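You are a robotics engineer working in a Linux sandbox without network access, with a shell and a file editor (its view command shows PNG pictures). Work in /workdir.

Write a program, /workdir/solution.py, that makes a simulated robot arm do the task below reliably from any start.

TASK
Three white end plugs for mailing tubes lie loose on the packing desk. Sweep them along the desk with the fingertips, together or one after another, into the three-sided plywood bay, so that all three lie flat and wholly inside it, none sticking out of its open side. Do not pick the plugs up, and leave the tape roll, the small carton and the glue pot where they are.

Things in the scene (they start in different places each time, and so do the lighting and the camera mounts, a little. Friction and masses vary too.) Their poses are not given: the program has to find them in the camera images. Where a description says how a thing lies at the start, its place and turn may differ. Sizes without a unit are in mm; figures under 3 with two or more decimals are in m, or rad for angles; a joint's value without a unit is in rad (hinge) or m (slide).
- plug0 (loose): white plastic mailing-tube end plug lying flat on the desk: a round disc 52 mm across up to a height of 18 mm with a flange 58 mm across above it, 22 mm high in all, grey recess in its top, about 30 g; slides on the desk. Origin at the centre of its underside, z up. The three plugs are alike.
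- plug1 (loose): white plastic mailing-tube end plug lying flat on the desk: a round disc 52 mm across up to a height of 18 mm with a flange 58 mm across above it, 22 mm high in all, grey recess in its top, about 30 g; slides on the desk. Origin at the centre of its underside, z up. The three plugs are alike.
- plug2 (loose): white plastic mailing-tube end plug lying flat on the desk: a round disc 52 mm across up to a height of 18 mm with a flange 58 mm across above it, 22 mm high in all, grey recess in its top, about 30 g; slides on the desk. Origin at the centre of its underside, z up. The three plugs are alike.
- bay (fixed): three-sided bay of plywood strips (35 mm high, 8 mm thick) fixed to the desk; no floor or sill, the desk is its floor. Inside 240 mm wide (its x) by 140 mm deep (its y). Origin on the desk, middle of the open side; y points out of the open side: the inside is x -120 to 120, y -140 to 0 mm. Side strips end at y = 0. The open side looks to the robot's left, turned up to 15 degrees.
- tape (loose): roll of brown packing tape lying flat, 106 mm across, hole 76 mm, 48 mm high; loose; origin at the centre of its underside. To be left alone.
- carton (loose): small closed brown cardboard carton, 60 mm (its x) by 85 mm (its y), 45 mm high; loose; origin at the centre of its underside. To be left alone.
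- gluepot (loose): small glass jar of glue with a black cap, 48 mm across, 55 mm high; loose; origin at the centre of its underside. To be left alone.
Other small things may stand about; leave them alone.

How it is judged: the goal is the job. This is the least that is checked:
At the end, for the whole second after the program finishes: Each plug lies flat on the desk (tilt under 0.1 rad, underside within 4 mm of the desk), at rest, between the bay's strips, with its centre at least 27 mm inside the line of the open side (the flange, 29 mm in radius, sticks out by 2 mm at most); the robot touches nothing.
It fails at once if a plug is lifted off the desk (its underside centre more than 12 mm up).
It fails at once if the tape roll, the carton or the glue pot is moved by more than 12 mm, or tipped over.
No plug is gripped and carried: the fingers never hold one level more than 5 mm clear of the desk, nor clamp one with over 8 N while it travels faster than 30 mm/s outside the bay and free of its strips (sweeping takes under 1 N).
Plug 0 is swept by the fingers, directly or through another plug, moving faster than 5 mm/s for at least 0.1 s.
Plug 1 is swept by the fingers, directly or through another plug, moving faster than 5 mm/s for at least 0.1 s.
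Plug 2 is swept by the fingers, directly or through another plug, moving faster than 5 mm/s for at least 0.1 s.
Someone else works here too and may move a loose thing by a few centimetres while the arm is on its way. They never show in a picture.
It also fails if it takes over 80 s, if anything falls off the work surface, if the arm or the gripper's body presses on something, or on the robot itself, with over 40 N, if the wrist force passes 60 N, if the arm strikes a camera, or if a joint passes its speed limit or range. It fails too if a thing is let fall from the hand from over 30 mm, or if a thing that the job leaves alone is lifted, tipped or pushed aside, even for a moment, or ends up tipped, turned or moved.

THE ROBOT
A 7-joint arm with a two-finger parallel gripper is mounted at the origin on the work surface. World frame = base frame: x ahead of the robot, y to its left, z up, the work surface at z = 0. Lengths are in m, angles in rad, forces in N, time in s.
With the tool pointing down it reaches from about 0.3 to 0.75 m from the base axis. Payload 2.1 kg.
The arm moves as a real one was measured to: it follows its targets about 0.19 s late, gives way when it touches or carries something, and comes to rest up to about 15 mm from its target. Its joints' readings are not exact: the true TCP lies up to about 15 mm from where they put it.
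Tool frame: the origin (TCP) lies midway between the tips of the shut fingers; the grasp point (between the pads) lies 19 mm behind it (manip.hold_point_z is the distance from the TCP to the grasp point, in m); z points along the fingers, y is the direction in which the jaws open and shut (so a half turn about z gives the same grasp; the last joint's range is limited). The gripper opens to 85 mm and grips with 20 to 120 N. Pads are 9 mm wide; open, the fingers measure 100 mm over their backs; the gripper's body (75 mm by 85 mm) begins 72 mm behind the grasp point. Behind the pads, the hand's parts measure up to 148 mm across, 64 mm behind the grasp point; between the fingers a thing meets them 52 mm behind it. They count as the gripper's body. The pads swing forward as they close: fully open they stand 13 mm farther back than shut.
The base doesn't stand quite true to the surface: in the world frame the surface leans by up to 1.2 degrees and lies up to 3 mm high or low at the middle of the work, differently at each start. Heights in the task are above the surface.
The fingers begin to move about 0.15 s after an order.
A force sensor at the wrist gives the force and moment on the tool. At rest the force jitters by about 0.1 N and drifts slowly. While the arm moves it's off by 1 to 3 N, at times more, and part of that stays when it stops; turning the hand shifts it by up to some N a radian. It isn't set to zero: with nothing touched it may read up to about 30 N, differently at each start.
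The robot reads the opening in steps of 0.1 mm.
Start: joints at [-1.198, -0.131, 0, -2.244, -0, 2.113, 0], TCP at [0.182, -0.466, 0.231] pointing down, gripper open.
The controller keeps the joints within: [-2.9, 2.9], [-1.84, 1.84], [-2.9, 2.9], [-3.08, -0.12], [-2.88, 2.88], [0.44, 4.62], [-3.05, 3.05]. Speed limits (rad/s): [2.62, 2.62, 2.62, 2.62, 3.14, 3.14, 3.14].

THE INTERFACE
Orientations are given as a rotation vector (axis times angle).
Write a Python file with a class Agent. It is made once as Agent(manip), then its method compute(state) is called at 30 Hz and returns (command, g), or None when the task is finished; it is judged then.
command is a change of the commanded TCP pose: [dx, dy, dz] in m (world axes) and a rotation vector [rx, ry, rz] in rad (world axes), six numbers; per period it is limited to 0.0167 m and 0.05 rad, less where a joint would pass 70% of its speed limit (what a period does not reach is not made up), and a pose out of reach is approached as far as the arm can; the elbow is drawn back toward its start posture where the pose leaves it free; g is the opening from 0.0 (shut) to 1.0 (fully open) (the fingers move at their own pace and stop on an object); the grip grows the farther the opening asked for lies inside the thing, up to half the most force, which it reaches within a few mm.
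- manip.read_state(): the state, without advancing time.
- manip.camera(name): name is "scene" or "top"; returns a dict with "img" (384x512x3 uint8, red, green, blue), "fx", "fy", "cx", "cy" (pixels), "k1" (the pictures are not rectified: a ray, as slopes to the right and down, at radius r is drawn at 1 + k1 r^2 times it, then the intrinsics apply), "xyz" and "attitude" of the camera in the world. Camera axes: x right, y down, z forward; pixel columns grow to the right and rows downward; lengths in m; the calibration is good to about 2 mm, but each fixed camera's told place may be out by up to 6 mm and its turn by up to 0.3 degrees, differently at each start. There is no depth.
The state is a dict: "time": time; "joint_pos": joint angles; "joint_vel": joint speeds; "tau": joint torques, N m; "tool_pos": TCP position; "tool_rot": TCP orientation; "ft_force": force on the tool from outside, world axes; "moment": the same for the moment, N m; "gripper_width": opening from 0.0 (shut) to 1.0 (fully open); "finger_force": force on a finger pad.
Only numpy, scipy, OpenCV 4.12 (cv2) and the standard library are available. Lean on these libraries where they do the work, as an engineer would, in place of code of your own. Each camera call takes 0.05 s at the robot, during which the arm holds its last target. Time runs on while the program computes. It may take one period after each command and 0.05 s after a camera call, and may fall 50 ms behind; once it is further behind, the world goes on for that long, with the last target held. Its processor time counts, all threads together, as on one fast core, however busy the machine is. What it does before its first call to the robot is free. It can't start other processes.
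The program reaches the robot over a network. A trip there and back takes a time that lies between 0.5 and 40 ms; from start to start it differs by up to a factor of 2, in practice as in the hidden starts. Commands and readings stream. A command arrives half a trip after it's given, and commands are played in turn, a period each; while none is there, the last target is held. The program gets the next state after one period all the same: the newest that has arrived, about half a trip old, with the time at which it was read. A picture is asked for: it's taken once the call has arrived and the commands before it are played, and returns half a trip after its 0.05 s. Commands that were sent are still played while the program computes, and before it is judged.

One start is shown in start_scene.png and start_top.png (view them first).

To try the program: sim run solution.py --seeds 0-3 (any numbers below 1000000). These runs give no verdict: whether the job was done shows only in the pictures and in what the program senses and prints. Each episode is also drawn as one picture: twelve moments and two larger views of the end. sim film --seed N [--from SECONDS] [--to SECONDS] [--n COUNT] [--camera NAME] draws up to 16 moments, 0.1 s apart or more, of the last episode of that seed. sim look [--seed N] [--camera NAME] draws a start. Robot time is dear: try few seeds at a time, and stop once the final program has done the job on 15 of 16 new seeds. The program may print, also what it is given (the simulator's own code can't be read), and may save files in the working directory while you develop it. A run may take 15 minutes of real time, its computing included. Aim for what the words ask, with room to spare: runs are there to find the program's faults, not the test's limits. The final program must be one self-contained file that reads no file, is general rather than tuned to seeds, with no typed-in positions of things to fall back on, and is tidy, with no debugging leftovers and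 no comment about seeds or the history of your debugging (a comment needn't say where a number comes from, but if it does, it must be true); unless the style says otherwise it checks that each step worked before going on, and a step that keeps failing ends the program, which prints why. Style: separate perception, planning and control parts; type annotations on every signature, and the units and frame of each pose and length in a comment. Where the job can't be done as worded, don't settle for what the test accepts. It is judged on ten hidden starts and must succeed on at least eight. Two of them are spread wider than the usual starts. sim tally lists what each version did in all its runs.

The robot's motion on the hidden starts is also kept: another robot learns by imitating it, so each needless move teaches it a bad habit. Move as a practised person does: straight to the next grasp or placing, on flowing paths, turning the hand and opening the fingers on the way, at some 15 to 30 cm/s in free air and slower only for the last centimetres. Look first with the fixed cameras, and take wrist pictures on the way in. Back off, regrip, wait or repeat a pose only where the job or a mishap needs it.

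View /workdir/start_scene.png

View /workdir/start_top.png

```bash
cd /workdir; ls -la; sim --help; sim run --help; sim look --help; python3 -V; nproc
```

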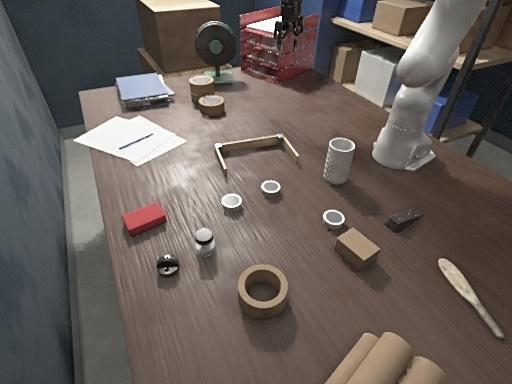

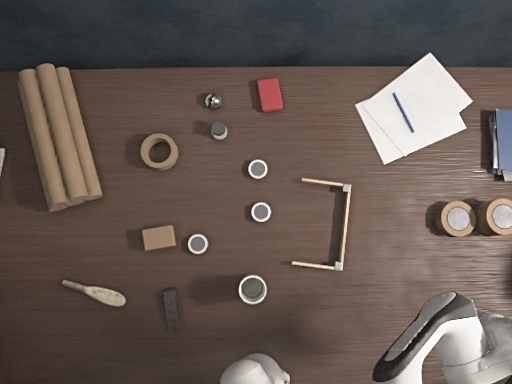

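```text
total 536
drwxr-xr-x  3 agent agent   4096 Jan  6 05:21 .
drwxr-xr-x 23 root  root    4096 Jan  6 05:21 ..
drwxr-xr-x  2 agent agent   4096 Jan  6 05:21 pics
-rw-r--r--  1 agent agent 281202 Jan  1  1970 start_scene.png
-rw-r--r--  1 agent agent 253842 Jan  1  1970 start_top.png
usage: sim [-h] {run,look,film,tally} ...

positional arguments:
  {run,look,film,tally}

options:
  -h, --help            show this help message and exit
usage: sim run [-h] [--seeds SEEDS] [--film] program

positional arguments:
  program

options:
  -h, --help     show this help message and exit
  --seeds SEEDS
  --film
usage: sim look [-h] [--seed SEED] [--camera CAMERA]

options:
  -h, --help       show this help message and exit
  --seed SEED
  --camera CAMERA
Python 3.13.15
4
```

```bash
cd /workdir; for s in 1 2 3; do sim look --seed $s --camera top; done; sim look --seed 1; ls -la pics; sim tally; sim film --help; python3 -c "import matplotlib" ; python3 -m pip list 2>/dev/null
```

```text
picture: /workdir/pics/look_1.png
picture: /workdir/pics/look_2.png
picture: /workdir/pics/look_3.png
picture: /workdir/pics/look_4.png
total 1032
drwxr-xr-x 2 agent agent   4096 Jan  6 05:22 .
drwxr-xr-x 3 agent agent   4096 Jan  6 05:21 ..
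-rw-r--r-- 1 agent agent 252606 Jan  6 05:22 look_1.png
-rw-r--r-- 1 agent agent 251876 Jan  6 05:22 look_2.png
-rw-r--r-- 1 agent agent 251363 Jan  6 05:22 look_3.png
-rw-r--r-- 1 agent agent 284354 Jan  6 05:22 look_4.png
no runs yet
usage: sim film [-h] [--seed SEED] [--from START] [--to STOP] [--n N]
                [--camera CAMERA]

options:
  -h, --help       show this help message and exit
  --seed SEED
  --from START
  --to STOP
  --n N
  --camera CAMERA
Traceback (most recent call last):
  File "<string>", line 1, in <module>
    import matplotlib
ModuleNotFoundError: No module named 'matplotlib'
```

```bash
cd /workdir; mkdir -p dev/data; cat > dev/grab.py <<'E'
import numpy as np, pickle, os, time, glob
class Agent:
    def __init__(s, manip):
        s.m=manip
    def compute(s, st):
        d={c:s.m.camera(c) for c in ("top","scene")}
        d['top2']=s.m.camera('top')
        d['state']=st
        n=len(glob.glob('/workdir/dev/data/g*.pkl'))
        pickle.dump(d,open('/workdir/dev/data/g%03d.pkl'%n,'wb'))
        print(n, os.getcwd(), [a for a in dir(s.m) if a[0]!='_'], s.m.hold_point_z)
        for c in ("top","scene"): print({k:v for k,v in d[c].items() if k!='img'})
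        print(st)
        return None
E
time sim run dev/grab.py --seeds 0-1; ls dev/data; sim tally
```

```text
seed 0: ran (1.46 s)
  peaks (forces smoothed over 0.04 s; joint_speed as a share of its limit): {'wrist_N': 0.06, 'joint_speed': 0.0}
  printed:
    1 /workdir ['PlanningError', 'camera', 'hold_point_z', 'read_state'] 0.0187
    {'fx': 456.81933538712707, 'fy': 456.81933538712707, 'cx': 254.65528771174857, 'cy': 188.2472380676793, 'k1': -0.06543737938636994, 'xyz': array([ 0.35107764, -0.00534764,  1.36928756]), 'attitude': array([-2.13227241,  2.14949539, -0.14752259])}
    {'fx': 316.5287916899184, 'fy': 316.5287916899184, 'cx': 257.37952739746095, 'cy': 190.2330883926868, 'k1': 0.009341536861504577, 'xyz': array([0.82418688, 0.58602964, 0.67211984]), 'attitude': array([-0.6217518 , -2.67415704,  1.09300793])}
    {'time': 0.0, 'joint_pos': array([-1.19802284e+00, -1.29154824e-01,  4.37541744e-05, -2.24400520e+00,
            3.24806663e-09,  2.11246489e+00,  4.31200169e-05]), 'joint_vel': array([-0.00235874, -0.00055354, -0.00183203,  0.00023175,  0.0012444 ,
            0.00319342,  0.00032657]), 'tau': array([ -0.10103042, -26.38574175,  -0.2500493 ,  23.41316536,
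             0.68477244,   2.46865648,   0.02740035]), 'tool_pos': array([ 0.18199609, -0.46533697,  0.23018526]), 'tool_rot': array([-2.59351271,  1.77055565,  0.00309846]), 'ft_force': array([  4.92179473,   9.56106932, -16.02125768]), 'moment': array([ 0.3003835 , -0.01222511,  0.08315771]), 'finger_force': 0.0, 'gripper_width': 1.0004683840749415}
seed 1: ran (1.46 s)
  peaks (forces smoothed over 0.04 s; joint_speed as a share of its limit): {'wrist_N': 0.05, 'joint_speed': 0.0}
  printed:
    0 /workdir ['PlanningError', 'camera', 'hold_point_z', 'read_state'] 0.0187
    {'fx': 456.81933538712707, 'fy': 456.81933538712707, 'cx': 254.65528771174857, 'cy': 188.2472380676793, 'k1': -0.06543737938636994, 'xyz': array([0.35611613, 0.0219916 , 1.39089464]), 'attitude': array([-2.12728253,  2.17076647, -0.14675043])}
    {'fx': 316.5287916899184, 'fy': 316.5287916899184, 'cx': 257.37952739746095, 'cy': 190.2330883926868, 'k1': 0.009341536861504577, 'xyz': array([0.83703211, 0.57274262, 0.61923571]), 'attitude': array([-0.64641583, -2.63784962,  1.11195389])}
    {'time': 0.0, 'joint_pos': array([-1.19799523e+00, -1.29143062e-01,  5.15416543e-06, -2.24403492e+00,
            7.67585555e-06,  2.11253363e+00, -1.15695035e-05]), 'joint_vel': array([-1.94971436e-03,  9.64009706e-05,  2.47504591e-03,  2.40590244e-03,
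            1.61387675e-03,  1.16514927e-03, -2.82677146e-04]), 'tau': array([  0.41982984, -26.52369553,   0.33484083,  23.37319172,
             0.69659795,   2.45802715,   0.02707428]), 'tool_pos': array([ 0.18199552, -0.46534432,  0.23017176]), 'tool_rot': array([-2.59355298,  1.77050698,  0.00305285]), 'ft_force': array([ 1.45181026, -9.04256394, -4.1293477 ]), 'moment': array([ 0.02311578, -0.00958387,  0.01345876]), 'finger_force': 0.0, 'gripper_width': 1.0004683840749415}
2 run
g000.pkl
g001.pkl
version 1, dev/grab.py: 2 runs, on seeds 0-1; peak wrist force 0 N, highest fall 0 mm, largest shift of a thing to be left alone 0 mm
The program as it stands hasn't run.

real	0m3.924s
user	0m0.036s
sys	0m0.004s
```

```bash
cd /workdir; sed -i 's/n=len(glob.*/n=int(abs(d["top"]["xyz"][0])*1e7)/; s/g%03d/g%d/; /for c in ("top","scene"): print/d; /print(st)/d; s/print(n, os.*/print(n)/' dev/grab.py; rm dev/data/*; sim run dev/grab.py --seeds 0-15 > dev/grab.log; python3 - <<'E'
import re,os,pickle,cv2,numpy as np
t=open('dev/grab.log').read()
for s,n in re.findall(r'seed (\d+):.*?printed:\s+(\d+)',t,re.S):
    os.rename(f'dev/data/g{n}.pkl',f'dev/data/s{s}.pkl')
for c in('top','scene'):
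  for k in range(2):
    ims=[pickle.load(open(f'dev/data/s{s}.pkl','rb'))[c]['img'][...,::-1] for s in range(8*k,8*k+8)]
    ims.append(ims[0]*0)
    cv2.imwrite(f'dev/{c}{k}.png',np.vstack([np.hstack(ims[i*3:i*3+3]) for i in range(3)]))
E
```

View /workdir/dev/top0.png

View /workdir/dev/top1.png

View /workdir/dev/scene0.png

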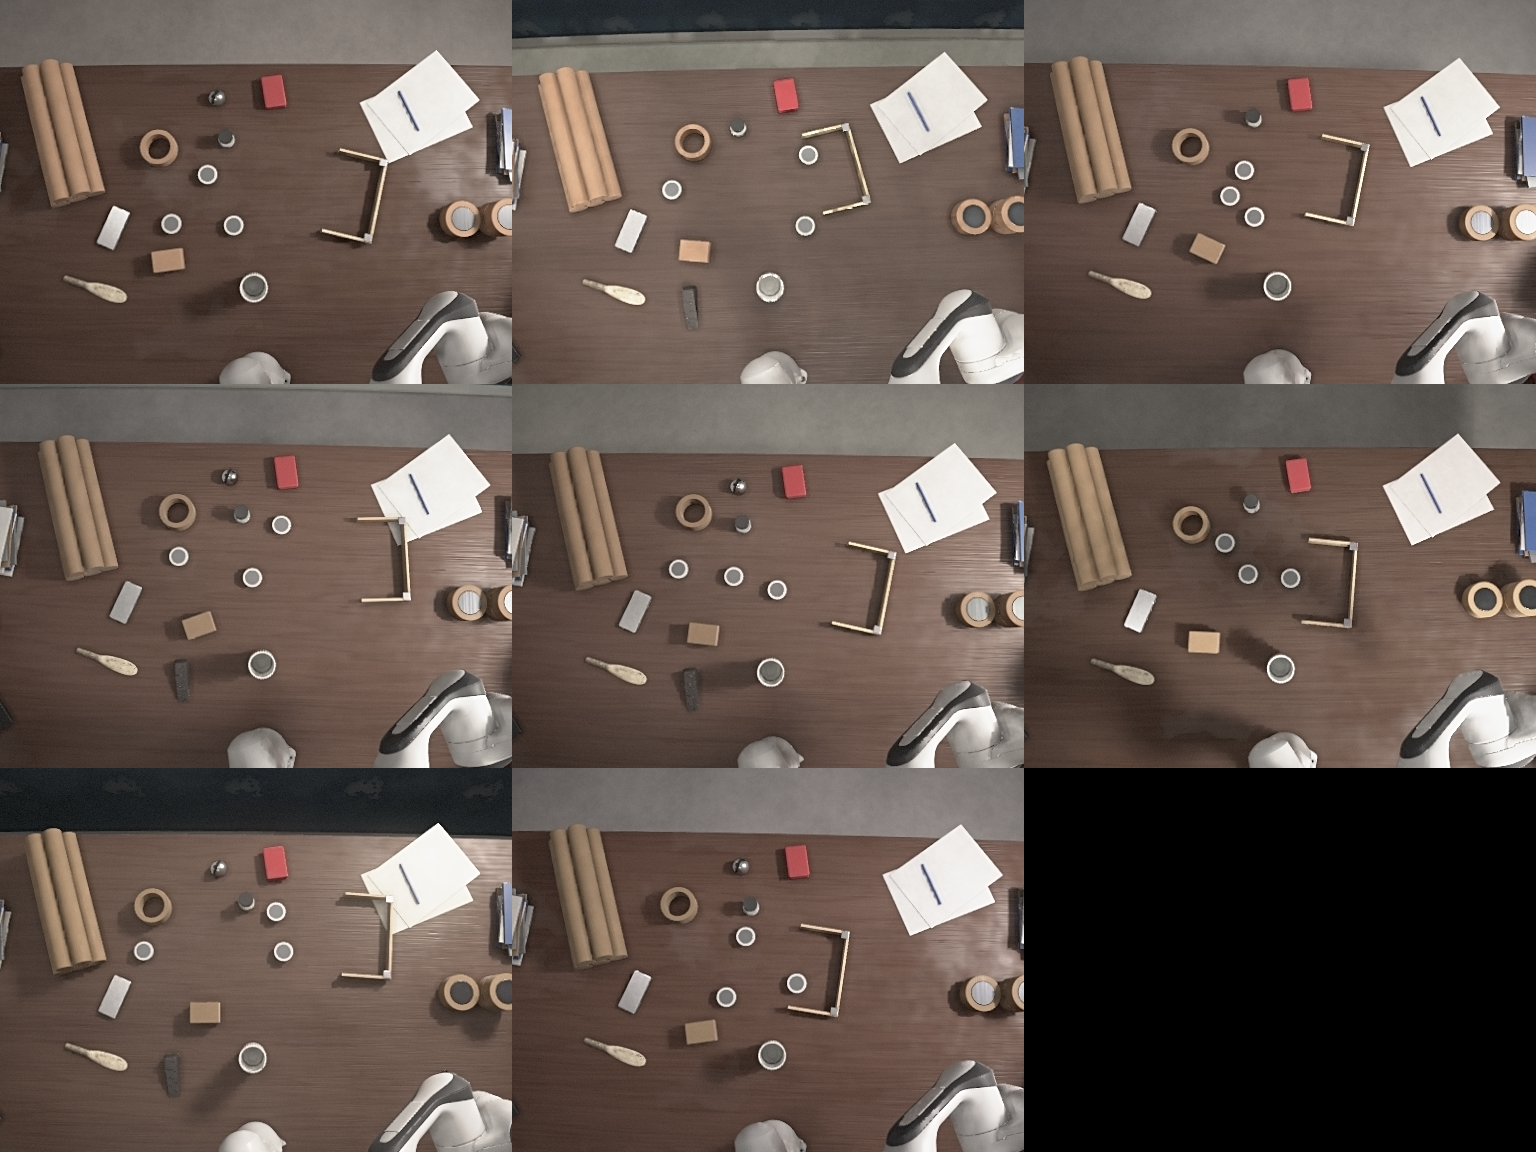

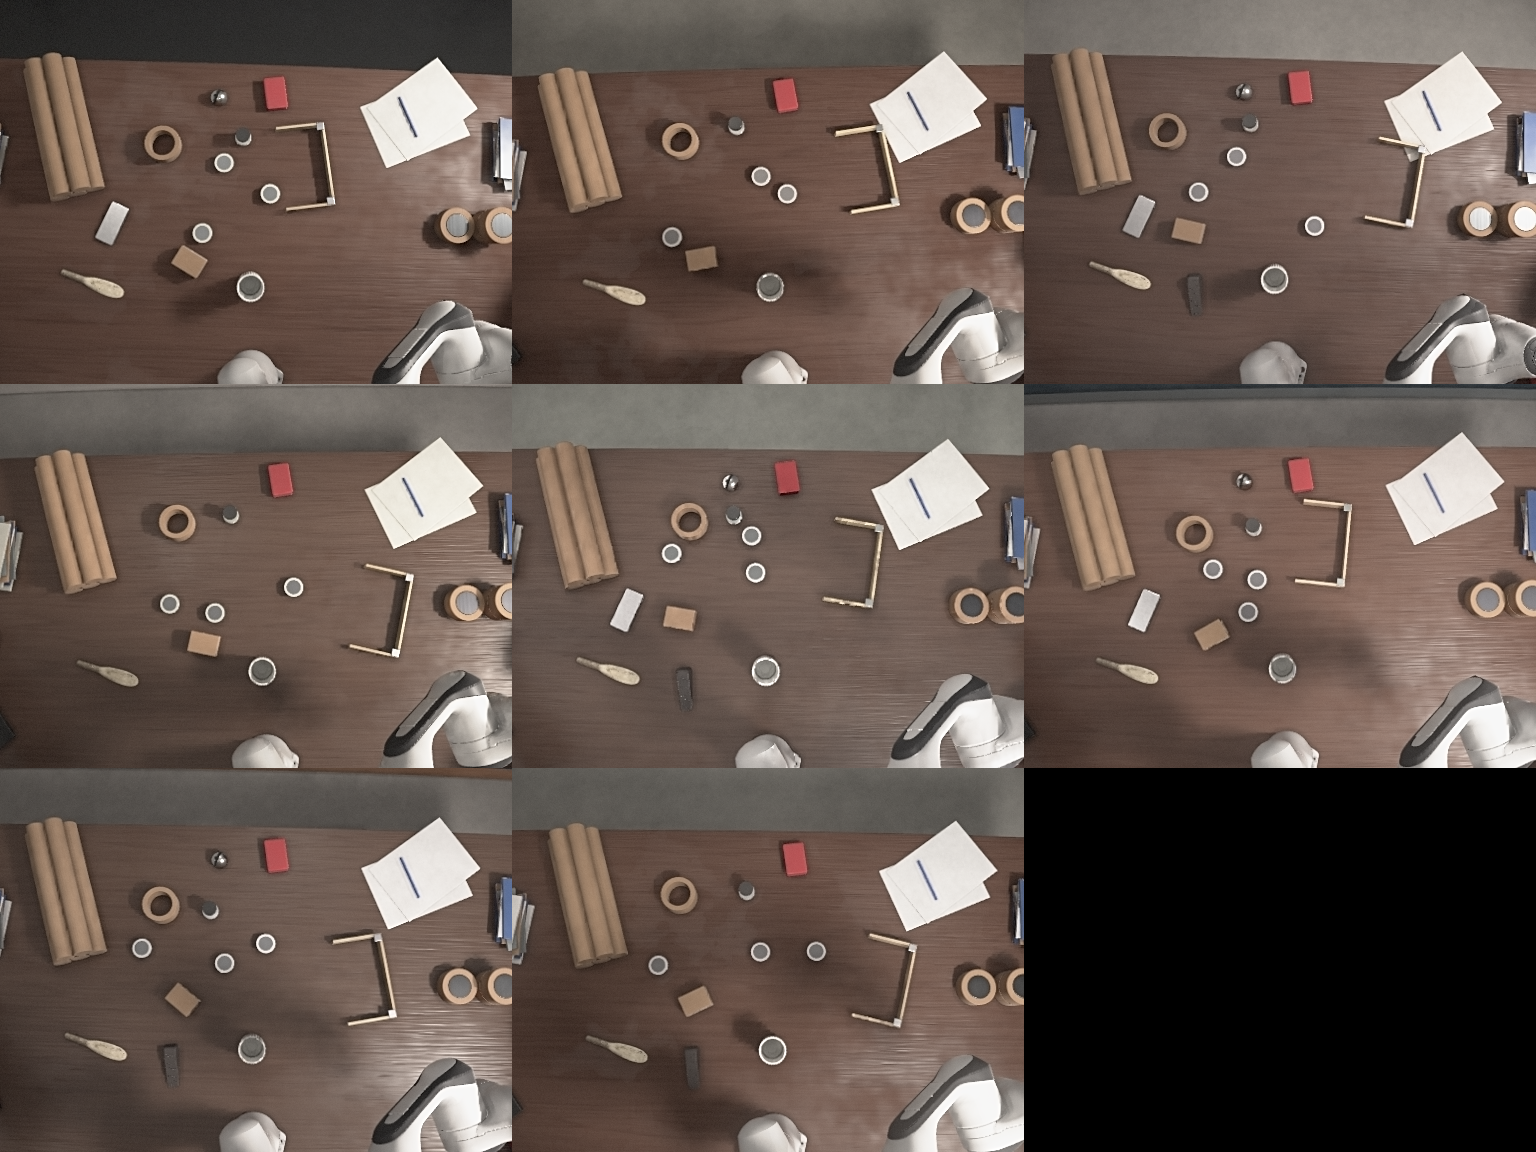

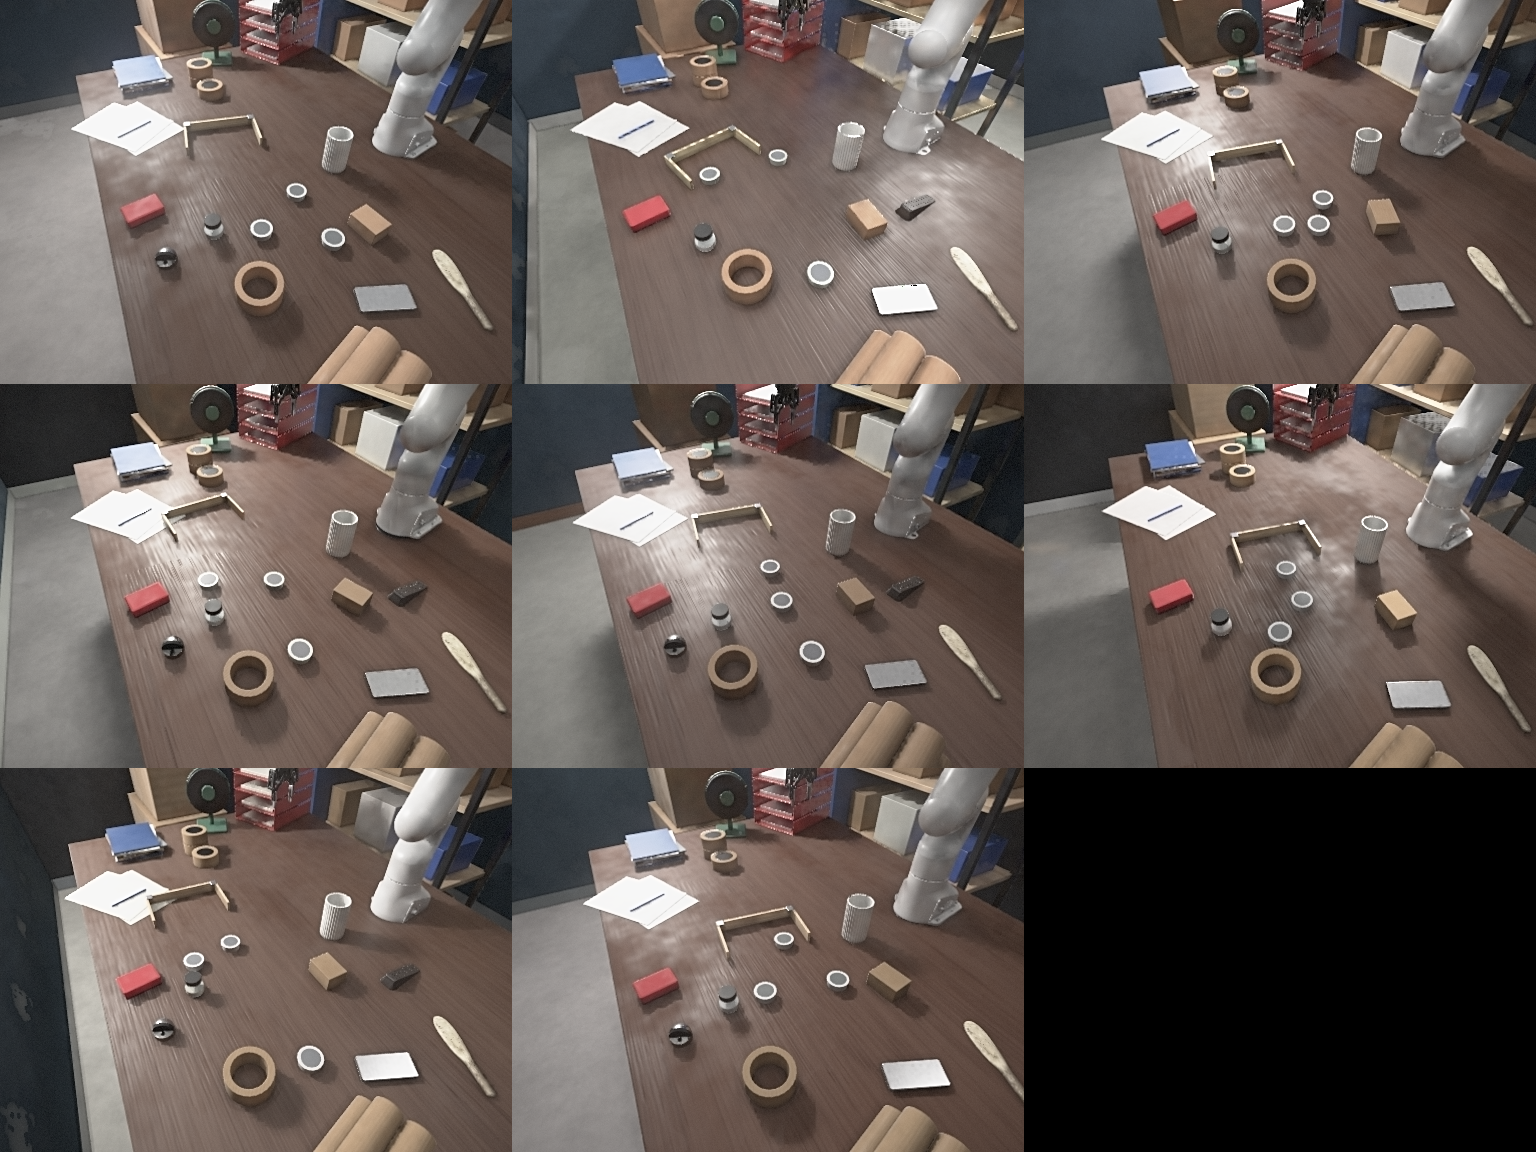

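```bash
cd /workdir; cat > dev/u.py <<'E'
import pickle,cv2,numpy as np
from scipy.spatial.transform import Rotation as R
def load(s): return pickle.load(open(f'/workdir/dev/data/s{s}.pkl','rb'))
def proj(c,P):
    q=(np.asarray(P)-c['xyz'])@R.from_rotvec(c['attitude']).as_matrix()
    u=q[...,:2]/q[...,2:]
    u=u*(1+c['k1']*(u**2).sum(-1,keepdims=True))
    return u*[c['fx'],c['fy']]+[c['cx'],c['cy']]
def rect(c,z,res=0.001):
    x=np.arange(0.8,0.15,-res);y=np.arange(0.48,-0.48,-res)
    X,Y=np.meshgrid(x,y,indexing='ij')
    uv=proj(c,np.stack([X,Y,X*0+z],-1)).astype(np.float32)
    return cv2.remap(c['img'],uv,None,cv2.INTER_CUBIC)[...,::-1]
E
cd dev; python3 - <<'E'
from u import *
cv2.imwrite('a.png',np.vstack([np.hstack([rect(load(s)[c],0.022) for c in('top','scene')]) for s in (5,6)]))
E
```

View /workdir/dev/a.png

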